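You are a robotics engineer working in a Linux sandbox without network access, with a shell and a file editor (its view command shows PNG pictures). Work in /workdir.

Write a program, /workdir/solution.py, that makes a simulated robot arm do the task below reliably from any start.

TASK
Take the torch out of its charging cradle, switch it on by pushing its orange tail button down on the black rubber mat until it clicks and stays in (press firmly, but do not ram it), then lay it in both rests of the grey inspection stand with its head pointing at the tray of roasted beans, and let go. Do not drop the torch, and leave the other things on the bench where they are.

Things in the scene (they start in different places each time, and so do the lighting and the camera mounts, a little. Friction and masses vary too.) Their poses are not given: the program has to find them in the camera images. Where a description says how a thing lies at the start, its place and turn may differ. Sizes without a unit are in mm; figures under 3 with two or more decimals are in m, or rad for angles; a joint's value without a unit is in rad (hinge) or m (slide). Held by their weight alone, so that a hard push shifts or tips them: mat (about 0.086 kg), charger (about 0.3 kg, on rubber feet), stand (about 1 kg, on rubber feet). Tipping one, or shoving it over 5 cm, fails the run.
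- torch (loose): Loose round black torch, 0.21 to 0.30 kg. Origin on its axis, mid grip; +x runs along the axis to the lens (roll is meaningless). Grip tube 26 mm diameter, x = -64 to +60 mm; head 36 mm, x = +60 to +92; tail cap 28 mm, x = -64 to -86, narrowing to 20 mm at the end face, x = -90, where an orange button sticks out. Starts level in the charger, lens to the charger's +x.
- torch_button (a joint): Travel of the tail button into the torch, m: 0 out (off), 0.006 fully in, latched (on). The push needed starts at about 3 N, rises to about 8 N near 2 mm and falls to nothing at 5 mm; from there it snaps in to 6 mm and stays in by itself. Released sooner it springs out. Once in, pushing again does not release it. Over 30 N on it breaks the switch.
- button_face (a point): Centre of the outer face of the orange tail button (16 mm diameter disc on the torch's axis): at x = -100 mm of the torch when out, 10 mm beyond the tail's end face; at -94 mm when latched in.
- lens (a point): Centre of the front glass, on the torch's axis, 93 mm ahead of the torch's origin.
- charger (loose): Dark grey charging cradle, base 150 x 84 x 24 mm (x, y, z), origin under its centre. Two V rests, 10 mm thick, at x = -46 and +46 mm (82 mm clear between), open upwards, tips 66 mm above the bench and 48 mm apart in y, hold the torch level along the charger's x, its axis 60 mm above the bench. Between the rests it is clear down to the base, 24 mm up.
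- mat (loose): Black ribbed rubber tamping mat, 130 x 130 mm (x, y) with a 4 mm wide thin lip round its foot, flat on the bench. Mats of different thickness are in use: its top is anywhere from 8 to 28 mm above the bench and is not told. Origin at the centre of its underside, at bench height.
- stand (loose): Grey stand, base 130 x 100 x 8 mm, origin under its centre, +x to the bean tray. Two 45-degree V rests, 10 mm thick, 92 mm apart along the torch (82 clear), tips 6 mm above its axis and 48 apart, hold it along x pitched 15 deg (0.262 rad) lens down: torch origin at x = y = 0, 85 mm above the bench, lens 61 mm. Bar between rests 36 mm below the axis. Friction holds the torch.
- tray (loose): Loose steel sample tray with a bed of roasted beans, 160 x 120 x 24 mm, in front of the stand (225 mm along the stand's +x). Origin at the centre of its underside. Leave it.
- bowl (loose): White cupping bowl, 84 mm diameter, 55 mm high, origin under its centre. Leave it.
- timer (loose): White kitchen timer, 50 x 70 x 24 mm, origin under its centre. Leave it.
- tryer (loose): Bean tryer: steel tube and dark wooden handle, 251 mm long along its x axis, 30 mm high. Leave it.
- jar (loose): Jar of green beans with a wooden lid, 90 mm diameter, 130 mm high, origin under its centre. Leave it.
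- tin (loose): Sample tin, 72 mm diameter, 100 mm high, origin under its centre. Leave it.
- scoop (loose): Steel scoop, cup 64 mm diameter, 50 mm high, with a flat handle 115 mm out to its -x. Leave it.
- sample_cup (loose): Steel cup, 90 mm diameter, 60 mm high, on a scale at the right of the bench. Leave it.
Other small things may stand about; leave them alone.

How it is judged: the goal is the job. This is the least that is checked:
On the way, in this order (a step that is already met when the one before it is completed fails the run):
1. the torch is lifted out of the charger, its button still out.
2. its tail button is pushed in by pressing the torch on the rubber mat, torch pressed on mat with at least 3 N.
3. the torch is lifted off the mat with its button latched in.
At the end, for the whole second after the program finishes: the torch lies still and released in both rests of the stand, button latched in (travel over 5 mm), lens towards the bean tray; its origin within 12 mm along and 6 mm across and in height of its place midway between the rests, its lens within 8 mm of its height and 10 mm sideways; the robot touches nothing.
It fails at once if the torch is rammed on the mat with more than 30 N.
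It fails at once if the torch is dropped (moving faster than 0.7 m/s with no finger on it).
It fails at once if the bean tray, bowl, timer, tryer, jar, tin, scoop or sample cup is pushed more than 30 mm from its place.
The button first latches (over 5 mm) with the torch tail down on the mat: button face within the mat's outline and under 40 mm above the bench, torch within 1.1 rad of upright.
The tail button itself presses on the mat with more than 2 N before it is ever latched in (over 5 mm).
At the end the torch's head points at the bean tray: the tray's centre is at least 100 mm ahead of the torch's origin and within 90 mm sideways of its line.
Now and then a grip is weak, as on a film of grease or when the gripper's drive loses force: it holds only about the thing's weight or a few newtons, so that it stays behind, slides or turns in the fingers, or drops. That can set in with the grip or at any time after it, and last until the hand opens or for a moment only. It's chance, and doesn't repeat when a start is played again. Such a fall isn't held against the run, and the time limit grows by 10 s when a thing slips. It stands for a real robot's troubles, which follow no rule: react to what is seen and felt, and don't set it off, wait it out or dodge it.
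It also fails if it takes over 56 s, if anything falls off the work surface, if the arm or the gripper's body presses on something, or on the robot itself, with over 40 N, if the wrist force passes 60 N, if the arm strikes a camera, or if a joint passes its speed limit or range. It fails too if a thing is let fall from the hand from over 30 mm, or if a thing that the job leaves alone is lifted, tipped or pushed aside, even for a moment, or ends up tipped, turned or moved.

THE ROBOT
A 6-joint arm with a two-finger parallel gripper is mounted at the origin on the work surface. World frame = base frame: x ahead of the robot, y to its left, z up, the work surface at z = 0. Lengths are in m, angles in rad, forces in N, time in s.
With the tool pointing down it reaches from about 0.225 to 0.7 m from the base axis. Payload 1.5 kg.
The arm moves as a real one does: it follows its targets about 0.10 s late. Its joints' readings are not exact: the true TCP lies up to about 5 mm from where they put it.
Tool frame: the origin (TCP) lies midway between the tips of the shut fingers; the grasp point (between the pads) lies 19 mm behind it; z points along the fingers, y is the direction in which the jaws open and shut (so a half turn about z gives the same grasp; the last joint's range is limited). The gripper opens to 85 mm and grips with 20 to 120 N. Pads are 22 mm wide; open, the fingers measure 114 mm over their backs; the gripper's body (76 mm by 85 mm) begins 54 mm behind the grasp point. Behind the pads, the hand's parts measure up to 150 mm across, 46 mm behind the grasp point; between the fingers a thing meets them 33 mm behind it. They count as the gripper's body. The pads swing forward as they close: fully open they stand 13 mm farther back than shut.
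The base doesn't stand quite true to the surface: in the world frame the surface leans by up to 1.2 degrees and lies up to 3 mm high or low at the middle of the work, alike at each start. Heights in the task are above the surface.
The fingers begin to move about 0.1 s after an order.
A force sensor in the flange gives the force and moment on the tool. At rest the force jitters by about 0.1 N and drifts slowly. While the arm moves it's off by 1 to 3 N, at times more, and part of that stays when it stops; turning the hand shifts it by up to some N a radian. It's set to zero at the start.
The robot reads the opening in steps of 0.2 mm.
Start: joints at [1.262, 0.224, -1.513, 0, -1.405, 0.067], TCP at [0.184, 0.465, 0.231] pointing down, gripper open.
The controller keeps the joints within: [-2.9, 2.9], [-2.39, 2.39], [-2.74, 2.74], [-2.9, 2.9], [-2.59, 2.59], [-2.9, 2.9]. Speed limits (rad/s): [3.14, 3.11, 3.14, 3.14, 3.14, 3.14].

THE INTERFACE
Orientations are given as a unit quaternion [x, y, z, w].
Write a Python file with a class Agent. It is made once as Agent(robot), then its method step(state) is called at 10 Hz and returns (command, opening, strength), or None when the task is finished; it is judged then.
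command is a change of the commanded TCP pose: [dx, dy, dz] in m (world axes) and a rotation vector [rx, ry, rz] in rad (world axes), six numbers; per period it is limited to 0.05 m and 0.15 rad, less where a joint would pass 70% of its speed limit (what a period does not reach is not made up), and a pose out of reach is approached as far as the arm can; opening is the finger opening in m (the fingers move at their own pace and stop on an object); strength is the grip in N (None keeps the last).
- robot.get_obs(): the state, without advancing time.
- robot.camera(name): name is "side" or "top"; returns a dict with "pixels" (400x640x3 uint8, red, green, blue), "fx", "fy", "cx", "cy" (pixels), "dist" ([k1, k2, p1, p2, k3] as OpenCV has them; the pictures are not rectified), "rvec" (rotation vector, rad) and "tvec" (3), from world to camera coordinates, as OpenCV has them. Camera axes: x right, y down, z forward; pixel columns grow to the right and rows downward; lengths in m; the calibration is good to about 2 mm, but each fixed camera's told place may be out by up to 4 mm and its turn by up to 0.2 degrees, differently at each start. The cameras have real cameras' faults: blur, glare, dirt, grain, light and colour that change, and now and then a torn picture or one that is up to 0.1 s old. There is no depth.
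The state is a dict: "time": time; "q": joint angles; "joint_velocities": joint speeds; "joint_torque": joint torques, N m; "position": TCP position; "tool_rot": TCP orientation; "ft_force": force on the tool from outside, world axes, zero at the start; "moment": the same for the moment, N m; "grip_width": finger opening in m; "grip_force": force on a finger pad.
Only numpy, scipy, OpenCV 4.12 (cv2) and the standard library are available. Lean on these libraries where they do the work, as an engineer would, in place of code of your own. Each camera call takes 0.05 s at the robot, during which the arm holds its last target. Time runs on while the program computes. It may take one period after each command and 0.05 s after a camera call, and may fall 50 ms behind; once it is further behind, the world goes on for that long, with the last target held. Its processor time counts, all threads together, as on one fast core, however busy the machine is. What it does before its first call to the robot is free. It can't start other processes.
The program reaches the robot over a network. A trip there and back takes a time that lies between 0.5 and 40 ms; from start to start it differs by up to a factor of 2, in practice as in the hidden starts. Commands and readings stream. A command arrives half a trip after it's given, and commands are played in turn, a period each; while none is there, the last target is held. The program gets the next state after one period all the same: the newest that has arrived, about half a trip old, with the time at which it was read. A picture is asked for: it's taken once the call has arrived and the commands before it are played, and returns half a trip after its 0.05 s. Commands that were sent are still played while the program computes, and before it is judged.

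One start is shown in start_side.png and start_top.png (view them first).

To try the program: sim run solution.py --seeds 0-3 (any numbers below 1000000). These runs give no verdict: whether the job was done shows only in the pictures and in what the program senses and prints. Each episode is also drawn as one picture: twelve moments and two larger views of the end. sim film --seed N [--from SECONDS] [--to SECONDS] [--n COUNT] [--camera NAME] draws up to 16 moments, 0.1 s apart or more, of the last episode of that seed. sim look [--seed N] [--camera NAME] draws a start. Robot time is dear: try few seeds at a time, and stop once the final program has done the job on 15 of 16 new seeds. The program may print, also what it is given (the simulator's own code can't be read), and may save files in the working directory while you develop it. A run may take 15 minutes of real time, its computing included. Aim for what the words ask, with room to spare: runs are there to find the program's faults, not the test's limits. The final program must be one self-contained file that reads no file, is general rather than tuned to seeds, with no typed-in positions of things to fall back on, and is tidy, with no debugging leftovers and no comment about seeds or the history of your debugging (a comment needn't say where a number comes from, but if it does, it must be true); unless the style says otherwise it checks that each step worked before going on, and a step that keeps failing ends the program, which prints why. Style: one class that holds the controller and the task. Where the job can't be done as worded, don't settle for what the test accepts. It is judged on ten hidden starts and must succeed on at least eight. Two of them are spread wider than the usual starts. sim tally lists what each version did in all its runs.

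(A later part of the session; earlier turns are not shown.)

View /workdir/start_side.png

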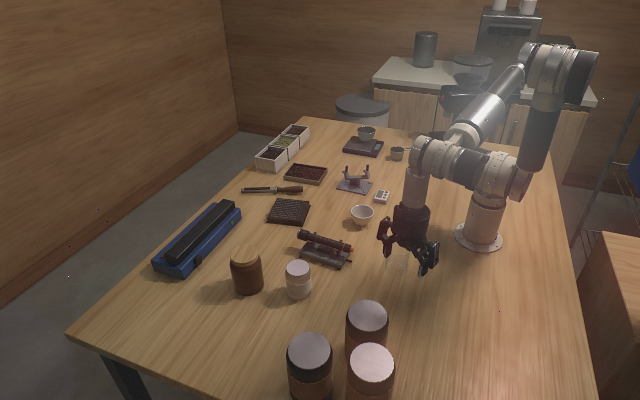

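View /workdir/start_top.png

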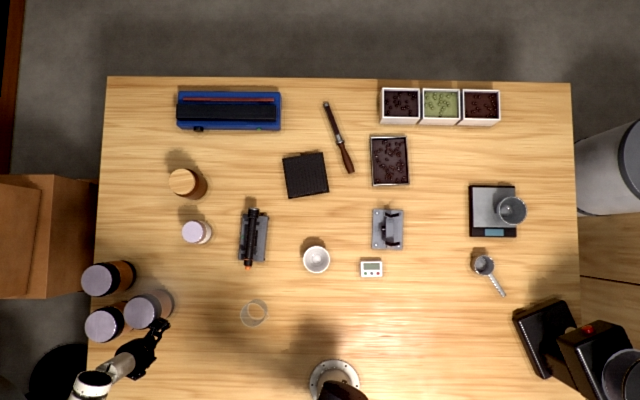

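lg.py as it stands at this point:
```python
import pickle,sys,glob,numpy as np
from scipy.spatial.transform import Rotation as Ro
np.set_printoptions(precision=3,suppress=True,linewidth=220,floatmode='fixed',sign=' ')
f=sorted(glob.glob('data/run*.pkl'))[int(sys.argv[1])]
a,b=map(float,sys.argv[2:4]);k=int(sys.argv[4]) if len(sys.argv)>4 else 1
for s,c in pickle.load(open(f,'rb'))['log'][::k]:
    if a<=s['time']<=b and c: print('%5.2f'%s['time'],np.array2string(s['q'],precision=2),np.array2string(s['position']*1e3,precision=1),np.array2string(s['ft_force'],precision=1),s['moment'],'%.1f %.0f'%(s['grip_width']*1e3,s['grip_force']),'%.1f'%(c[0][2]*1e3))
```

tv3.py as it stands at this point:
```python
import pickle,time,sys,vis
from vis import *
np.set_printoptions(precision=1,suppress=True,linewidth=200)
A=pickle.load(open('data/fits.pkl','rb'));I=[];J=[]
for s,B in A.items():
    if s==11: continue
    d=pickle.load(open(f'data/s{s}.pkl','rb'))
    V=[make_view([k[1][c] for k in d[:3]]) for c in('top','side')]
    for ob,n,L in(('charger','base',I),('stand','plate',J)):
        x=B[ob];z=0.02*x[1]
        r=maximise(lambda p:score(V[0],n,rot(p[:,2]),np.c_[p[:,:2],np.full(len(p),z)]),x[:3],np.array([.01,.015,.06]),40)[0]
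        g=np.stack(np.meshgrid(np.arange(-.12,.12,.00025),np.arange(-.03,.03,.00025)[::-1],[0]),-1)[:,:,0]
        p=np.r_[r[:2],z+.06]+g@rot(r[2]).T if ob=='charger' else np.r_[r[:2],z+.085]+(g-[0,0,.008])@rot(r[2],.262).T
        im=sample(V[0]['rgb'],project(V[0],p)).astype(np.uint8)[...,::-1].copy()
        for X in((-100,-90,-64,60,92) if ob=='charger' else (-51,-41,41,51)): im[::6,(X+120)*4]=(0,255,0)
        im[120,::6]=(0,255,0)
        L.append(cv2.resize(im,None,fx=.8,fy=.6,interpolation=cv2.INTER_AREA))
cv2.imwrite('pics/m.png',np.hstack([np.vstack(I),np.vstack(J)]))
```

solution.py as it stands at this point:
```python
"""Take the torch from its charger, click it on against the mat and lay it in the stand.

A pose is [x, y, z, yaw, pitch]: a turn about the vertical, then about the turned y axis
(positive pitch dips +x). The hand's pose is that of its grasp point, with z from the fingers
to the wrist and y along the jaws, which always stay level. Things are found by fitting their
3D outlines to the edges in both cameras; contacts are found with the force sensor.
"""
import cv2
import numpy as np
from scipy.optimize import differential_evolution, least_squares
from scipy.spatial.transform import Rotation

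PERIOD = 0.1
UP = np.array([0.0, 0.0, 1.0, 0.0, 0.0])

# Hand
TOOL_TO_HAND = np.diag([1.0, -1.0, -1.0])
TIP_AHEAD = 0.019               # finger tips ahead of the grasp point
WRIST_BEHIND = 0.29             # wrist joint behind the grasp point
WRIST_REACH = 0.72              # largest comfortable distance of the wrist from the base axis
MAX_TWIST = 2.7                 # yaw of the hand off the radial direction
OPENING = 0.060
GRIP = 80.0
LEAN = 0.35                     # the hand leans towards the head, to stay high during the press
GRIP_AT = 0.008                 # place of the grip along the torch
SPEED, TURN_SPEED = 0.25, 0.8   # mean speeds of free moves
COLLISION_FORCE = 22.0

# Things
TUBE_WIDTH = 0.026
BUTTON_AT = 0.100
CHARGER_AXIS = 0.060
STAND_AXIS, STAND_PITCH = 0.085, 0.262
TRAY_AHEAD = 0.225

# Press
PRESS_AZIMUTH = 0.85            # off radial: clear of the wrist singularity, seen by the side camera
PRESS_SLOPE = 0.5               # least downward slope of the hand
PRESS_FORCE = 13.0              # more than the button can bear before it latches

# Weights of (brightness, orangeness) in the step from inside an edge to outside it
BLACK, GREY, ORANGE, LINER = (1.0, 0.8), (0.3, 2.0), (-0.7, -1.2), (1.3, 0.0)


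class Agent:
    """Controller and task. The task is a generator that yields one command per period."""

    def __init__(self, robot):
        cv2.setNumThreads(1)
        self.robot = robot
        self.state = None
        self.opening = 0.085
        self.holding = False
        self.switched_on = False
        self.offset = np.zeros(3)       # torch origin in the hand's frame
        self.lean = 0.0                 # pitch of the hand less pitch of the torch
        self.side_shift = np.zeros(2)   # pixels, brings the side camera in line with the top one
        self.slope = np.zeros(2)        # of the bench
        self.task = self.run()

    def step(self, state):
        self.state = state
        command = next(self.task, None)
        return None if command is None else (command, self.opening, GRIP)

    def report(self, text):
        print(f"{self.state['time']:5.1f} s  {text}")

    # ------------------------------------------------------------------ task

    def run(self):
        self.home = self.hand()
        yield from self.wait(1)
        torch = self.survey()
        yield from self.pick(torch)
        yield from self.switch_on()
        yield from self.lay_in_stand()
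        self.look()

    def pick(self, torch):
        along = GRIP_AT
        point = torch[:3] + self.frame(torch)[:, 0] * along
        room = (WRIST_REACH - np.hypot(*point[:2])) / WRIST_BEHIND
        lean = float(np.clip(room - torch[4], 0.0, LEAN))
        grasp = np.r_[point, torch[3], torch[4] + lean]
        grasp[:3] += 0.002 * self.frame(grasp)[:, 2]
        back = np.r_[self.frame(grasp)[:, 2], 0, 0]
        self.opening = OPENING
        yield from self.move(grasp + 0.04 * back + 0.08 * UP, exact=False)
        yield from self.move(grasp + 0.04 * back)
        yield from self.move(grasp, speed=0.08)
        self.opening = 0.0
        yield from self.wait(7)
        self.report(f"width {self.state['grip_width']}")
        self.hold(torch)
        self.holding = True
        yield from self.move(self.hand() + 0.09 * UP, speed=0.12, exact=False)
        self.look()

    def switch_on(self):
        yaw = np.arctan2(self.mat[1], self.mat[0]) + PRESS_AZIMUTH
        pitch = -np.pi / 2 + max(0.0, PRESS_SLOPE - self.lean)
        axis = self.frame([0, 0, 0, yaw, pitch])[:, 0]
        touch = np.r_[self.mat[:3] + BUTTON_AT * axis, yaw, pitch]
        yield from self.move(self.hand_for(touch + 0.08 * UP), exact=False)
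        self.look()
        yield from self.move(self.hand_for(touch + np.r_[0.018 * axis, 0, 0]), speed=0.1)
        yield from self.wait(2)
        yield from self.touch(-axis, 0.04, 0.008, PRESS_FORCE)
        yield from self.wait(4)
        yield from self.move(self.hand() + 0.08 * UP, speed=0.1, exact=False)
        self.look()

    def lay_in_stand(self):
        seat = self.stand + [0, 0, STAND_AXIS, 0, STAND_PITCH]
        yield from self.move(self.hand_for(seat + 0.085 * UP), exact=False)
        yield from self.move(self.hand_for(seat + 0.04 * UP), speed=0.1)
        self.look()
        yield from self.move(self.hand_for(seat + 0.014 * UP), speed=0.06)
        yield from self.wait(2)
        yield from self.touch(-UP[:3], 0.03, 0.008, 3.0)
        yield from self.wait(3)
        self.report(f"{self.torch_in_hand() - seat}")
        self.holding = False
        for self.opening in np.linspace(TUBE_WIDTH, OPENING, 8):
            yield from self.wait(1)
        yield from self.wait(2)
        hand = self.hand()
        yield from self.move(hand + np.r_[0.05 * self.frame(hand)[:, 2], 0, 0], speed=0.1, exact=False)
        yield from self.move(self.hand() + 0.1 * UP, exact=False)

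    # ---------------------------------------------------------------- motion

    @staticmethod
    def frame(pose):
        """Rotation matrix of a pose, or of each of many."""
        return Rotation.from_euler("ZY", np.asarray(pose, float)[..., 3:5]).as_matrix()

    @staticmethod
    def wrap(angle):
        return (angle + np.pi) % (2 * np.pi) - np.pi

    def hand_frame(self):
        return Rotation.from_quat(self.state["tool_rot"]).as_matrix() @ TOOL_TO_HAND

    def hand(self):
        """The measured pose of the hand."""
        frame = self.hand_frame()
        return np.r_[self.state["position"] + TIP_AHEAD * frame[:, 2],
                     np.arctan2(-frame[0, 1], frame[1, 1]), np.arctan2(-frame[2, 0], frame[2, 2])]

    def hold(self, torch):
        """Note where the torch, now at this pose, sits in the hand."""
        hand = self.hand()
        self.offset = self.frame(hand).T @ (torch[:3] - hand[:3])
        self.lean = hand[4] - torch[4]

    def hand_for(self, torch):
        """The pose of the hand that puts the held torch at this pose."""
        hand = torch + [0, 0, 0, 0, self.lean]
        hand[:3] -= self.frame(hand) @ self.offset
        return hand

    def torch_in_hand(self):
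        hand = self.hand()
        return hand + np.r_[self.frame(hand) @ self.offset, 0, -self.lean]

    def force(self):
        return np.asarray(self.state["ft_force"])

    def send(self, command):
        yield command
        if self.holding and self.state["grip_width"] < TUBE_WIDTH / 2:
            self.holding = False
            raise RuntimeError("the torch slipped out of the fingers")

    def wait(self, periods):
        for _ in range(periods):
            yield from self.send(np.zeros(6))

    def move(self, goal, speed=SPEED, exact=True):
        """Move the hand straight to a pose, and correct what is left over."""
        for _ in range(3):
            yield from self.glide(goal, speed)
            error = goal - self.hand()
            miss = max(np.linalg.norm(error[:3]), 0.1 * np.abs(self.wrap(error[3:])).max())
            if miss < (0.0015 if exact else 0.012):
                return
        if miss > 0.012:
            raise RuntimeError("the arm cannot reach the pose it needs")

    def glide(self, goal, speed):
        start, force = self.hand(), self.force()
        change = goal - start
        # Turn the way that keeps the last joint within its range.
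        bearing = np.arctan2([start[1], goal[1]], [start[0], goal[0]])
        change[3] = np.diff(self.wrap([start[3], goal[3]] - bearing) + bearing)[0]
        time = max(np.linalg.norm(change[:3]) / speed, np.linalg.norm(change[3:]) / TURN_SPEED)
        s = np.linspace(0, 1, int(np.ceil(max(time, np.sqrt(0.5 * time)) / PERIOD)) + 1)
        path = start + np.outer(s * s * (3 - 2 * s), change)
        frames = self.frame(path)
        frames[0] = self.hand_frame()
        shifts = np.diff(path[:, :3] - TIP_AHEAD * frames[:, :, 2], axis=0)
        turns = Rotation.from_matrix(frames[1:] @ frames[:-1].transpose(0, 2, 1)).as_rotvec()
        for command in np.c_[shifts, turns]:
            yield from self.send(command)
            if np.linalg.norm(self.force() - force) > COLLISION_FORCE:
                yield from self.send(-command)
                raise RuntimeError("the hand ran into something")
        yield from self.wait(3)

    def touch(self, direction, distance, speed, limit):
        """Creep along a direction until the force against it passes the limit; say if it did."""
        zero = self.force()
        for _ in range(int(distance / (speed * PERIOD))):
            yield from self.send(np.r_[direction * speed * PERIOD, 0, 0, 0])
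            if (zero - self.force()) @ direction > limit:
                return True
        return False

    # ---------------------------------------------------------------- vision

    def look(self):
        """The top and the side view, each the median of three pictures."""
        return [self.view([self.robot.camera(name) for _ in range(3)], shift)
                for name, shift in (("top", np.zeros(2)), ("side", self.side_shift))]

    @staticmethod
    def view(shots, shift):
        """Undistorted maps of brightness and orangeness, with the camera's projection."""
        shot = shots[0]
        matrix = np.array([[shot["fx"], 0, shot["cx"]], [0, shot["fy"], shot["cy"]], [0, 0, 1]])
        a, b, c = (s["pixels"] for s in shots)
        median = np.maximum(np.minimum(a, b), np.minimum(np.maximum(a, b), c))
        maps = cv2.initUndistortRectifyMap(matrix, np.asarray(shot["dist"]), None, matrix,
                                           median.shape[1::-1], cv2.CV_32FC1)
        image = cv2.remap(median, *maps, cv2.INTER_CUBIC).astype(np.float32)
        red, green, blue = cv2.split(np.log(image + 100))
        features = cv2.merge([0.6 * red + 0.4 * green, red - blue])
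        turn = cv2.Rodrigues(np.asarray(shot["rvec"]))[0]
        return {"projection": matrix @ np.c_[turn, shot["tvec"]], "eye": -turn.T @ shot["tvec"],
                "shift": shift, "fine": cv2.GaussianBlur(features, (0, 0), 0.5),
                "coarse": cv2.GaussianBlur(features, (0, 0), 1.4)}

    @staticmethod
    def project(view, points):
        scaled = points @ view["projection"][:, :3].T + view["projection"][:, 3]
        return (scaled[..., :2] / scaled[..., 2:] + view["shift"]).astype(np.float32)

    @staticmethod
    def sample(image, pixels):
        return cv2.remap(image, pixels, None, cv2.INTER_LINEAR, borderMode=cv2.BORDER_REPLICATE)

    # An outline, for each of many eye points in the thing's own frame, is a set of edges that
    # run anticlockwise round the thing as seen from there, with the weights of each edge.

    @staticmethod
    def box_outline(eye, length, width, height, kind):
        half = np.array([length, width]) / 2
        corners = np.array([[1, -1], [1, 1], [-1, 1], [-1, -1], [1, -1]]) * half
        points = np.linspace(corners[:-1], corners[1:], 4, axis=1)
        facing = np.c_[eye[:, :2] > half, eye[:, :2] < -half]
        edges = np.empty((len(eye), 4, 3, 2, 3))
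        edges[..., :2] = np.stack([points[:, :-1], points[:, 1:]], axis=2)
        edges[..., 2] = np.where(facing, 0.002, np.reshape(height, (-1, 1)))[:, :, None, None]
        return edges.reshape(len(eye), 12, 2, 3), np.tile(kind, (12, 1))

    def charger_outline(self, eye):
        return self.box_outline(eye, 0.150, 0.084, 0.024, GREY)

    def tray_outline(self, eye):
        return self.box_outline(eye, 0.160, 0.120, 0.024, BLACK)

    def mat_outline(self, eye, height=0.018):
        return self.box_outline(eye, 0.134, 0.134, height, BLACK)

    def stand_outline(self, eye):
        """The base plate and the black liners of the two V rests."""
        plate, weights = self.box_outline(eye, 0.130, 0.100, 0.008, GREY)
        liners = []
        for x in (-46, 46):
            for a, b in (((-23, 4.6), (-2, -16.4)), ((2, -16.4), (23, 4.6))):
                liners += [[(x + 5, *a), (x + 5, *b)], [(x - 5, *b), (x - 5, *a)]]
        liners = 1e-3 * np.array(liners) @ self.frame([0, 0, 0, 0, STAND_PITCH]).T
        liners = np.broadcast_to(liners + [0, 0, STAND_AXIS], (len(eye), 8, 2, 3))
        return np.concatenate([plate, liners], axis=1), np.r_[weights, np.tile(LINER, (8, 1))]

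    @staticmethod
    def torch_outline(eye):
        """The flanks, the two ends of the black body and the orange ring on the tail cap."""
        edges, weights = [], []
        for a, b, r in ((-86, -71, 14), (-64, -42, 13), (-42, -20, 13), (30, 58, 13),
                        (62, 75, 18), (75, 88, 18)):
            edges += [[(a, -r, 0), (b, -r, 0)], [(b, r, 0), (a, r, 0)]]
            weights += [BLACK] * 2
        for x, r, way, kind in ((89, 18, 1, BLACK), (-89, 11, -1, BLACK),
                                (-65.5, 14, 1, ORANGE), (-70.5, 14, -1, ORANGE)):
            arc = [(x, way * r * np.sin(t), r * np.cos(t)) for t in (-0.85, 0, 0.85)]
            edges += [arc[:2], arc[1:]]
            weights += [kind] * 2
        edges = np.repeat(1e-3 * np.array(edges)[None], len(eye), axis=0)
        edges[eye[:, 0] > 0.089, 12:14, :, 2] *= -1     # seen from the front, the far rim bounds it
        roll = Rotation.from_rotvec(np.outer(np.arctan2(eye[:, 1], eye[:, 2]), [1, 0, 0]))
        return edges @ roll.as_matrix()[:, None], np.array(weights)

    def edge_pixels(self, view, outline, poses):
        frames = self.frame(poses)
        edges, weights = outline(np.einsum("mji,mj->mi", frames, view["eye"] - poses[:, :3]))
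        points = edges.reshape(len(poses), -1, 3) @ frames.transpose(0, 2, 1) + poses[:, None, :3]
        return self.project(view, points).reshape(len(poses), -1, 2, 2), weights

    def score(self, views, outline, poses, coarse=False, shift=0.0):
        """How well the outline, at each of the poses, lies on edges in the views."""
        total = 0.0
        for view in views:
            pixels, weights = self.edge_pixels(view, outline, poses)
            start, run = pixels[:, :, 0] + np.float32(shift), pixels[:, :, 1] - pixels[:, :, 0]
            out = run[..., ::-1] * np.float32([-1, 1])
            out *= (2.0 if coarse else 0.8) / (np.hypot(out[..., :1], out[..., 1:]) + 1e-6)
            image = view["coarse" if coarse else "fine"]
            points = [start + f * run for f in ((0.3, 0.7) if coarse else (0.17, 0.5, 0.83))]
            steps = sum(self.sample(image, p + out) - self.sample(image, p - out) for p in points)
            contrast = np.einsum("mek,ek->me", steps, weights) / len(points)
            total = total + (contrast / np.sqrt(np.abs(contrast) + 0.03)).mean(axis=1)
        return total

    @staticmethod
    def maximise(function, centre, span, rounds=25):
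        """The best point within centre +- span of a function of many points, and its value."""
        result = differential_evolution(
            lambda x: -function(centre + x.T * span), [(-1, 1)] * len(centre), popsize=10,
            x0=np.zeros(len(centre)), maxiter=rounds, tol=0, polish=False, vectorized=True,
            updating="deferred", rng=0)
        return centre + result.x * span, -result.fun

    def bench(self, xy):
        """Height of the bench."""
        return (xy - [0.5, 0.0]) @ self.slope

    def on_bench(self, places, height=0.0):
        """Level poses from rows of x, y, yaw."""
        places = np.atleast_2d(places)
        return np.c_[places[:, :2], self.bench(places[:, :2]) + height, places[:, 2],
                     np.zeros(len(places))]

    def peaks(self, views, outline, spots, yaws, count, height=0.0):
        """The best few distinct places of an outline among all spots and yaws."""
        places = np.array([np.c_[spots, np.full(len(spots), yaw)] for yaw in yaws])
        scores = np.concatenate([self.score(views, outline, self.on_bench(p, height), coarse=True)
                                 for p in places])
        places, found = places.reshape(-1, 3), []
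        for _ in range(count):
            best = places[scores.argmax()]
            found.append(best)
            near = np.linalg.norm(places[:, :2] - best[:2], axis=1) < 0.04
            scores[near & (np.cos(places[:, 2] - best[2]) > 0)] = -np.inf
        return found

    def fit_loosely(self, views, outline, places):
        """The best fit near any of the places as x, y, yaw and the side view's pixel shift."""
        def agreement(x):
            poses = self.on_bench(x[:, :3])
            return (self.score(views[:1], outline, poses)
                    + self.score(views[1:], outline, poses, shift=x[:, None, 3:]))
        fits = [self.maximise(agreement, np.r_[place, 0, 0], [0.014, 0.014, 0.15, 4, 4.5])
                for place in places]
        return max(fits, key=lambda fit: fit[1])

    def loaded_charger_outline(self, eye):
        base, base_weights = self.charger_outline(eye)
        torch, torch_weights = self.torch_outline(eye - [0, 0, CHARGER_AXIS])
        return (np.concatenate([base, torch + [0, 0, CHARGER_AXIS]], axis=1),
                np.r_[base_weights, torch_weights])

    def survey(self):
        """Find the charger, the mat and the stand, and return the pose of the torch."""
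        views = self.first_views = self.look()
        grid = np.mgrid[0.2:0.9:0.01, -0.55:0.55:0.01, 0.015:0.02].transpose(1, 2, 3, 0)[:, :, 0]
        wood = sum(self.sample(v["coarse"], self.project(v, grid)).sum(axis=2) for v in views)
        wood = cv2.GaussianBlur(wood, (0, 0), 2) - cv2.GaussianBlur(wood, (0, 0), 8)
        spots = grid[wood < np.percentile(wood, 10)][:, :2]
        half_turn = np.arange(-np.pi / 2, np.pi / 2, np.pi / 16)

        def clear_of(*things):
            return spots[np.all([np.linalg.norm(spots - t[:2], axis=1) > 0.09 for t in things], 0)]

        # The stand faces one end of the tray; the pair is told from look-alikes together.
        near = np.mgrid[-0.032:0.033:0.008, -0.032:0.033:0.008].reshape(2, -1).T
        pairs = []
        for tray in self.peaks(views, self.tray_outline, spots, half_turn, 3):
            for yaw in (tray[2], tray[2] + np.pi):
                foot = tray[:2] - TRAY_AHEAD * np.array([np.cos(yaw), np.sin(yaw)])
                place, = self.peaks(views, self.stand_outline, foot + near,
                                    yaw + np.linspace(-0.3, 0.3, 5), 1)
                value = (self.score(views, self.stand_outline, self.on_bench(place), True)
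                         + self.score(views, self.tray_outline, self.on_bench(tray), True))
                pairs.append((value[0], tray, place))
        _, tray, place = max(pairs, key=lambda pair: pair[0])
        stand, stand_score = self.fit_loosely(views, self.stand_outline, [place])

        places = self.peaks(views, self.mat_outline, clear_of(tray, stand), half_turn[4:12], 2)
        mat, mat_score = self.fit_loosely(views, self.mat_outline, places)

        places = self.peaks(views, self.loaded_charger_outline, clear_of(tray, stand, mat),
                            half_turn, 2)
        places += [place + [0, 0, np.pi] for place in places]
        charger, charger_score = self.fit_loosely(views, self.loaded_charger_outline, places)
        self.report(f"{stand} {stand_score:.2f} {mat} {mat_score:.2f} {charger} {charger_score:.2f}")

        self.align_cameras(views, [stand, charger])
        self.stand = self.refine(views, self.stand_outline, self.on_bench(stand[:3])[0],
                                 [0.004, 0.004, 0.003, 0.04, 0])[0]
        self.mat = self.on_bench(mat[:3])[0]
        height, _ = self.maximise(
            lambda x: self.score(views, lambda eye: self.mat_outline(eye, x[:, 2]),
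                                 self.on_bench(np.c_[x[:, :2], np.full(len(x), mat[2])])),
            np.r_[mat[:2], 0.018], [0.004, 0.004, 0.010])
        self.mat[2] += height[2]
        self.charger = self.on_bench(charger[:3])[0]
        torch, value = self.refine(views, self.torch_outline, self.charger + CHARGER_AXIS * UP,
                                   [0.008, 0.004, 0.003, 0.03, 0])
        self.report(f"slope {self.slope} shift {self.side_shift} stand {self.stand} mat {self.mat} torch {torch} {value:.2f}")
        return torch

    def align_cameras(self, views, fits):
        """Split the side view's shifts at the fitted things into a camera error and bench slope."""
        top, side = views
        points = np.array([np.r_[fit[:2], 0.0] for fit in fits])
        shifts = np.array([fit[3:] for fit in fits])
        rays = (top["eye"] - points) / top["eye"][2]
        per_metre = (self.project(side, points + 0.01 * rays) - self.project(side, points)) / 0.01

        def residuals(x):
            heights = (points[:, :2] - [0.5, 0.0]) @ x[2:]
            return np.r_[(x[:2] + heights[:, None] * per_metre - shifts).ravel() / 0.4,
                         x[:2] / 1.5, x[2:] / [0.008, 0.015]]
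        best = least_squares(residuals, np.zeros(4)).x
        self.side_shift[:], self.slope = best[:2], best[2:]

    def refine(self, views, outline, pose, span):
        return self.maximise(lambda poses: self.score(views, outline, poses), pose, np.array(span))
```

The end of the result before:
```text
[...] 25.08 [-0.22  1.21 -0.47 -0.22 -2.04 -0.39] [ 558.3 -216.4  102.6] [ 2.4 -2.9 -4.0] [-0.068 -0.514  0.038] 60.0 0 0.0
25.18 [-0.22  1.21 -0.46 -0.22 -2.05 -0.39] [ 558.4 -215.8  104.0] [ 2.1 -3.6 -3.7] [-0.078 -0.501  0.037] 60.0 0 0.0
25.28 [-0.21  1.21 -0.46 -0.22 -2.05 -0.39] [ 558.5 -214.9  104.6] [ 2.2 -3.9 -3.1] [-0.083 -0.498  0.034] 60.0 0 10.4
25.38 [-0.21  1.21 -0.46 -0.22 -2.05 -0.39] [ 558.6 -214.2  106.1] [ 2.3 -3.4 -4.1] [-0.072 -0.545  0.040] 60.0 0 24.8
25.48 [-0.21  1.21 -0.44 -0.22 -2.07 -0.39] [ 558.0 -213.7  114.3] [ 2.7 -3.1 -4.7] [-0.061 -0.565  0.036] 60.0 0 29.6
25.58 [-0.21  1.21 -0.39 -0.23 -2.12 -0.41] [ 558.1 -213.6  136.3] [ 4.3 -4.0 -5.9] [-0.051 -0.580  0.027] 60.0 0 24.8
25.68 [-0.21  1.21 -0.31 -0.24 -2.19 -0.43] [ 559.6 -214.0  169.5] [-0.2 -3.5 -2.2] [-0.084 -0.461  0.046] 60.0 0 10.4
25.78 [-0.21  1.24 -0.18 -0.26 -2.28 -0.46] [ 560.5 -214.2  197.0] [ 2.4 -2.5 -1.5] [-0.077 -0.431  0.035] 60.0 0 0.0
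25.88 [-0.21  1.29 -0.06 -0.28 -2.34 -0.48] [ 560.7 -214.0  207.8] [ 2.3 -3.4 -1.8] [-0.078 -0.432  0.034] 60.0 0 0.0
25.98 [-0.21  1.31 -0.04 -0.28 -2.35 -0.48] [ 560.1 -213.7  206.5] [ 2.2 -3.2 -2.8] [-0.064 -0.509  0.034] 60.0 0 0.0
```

View /workdir/pics/film_16_0.png

```bash
cd /workdir; cat > sh.py <<'E'
import pickle,sys,glob,numpy as np,cv2
from solution import *
def load(f):
    D=pickle.load(open(f,'rb'));a=Agent(None)
    for k in('stand','mat','charger','slope','side_shift'):setattr(a,k,D[k])
    S=D['shots'];L=[]
    for i in range(0,len(S),6):
        L.append(dict(state=S[i][1],offset=S[i][3],lean=S[i][4],holding=S[i][5],views=[a.view([x[2] for x in S[i:i+3]],np.zeros(2)),a.view([x[2] for x in S[i+3:i+6]],a.side_shift)],
          rgb=[cv2.undistort(np.median([x[2]['pixels'] for x in S[j:j+3]],0).astype(np.uint8),np.array([[S[j][2]['fx'],0,S[j][2]['cx']],[0,S[j][2]['fy'],S[j][2]['cy']],[0,0,1]]),S[j][2]['dist']) for j in(i,i+3)]))
    return a,L,D
def crop(a,l,i,pose,k=4,size=380):
    im=cv2.resize(l['rgb'][i][...,::-1],None,fx=k,fy=k,interpolation=cv2.INTER_CUBIC)
    uv=(a.edge_pixels(l['views'][i],a.torch_outline,pose[None])[0][0]+.5)*k-.5
    cv2.polylines(im,(uv*16).astype(np.int32),False,(0,255,0),1,cv2.LINE_AA,4)
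    return cv2.getRectSubPix(im,(size,size),tuple(map(float,uv.reshape(-1,2).mean(0))))
if __name__=='__main__':
    rows=[]
    for n in sys.argv[1:]:
        a,L,D=load(sorted(glob.glob('data/run*.pkl'))[int(n)]);c=[]
        for l in L[1:]:
            a.state,a.offset,a.lean=l['state'],l['offset'],l['lean']
            p=a.torch_in_hand() if l['holding'] else a.stand+[0,0,.085,0,.262]
            c.append(np.vstack([crop(a,l,i,p) for i in(0,1)]))
        rows.append(np.hstack(c))
    w=max(r.shape[1] for r in rows)
    cv2.imwrite('pics/m.png',np.vstack([np.pad(r,((0,0),(0,w-r.shape[1]),(0,0))) for r in rows]))
E
python3 sh.py -1
```

View /workdir/pics/m.png

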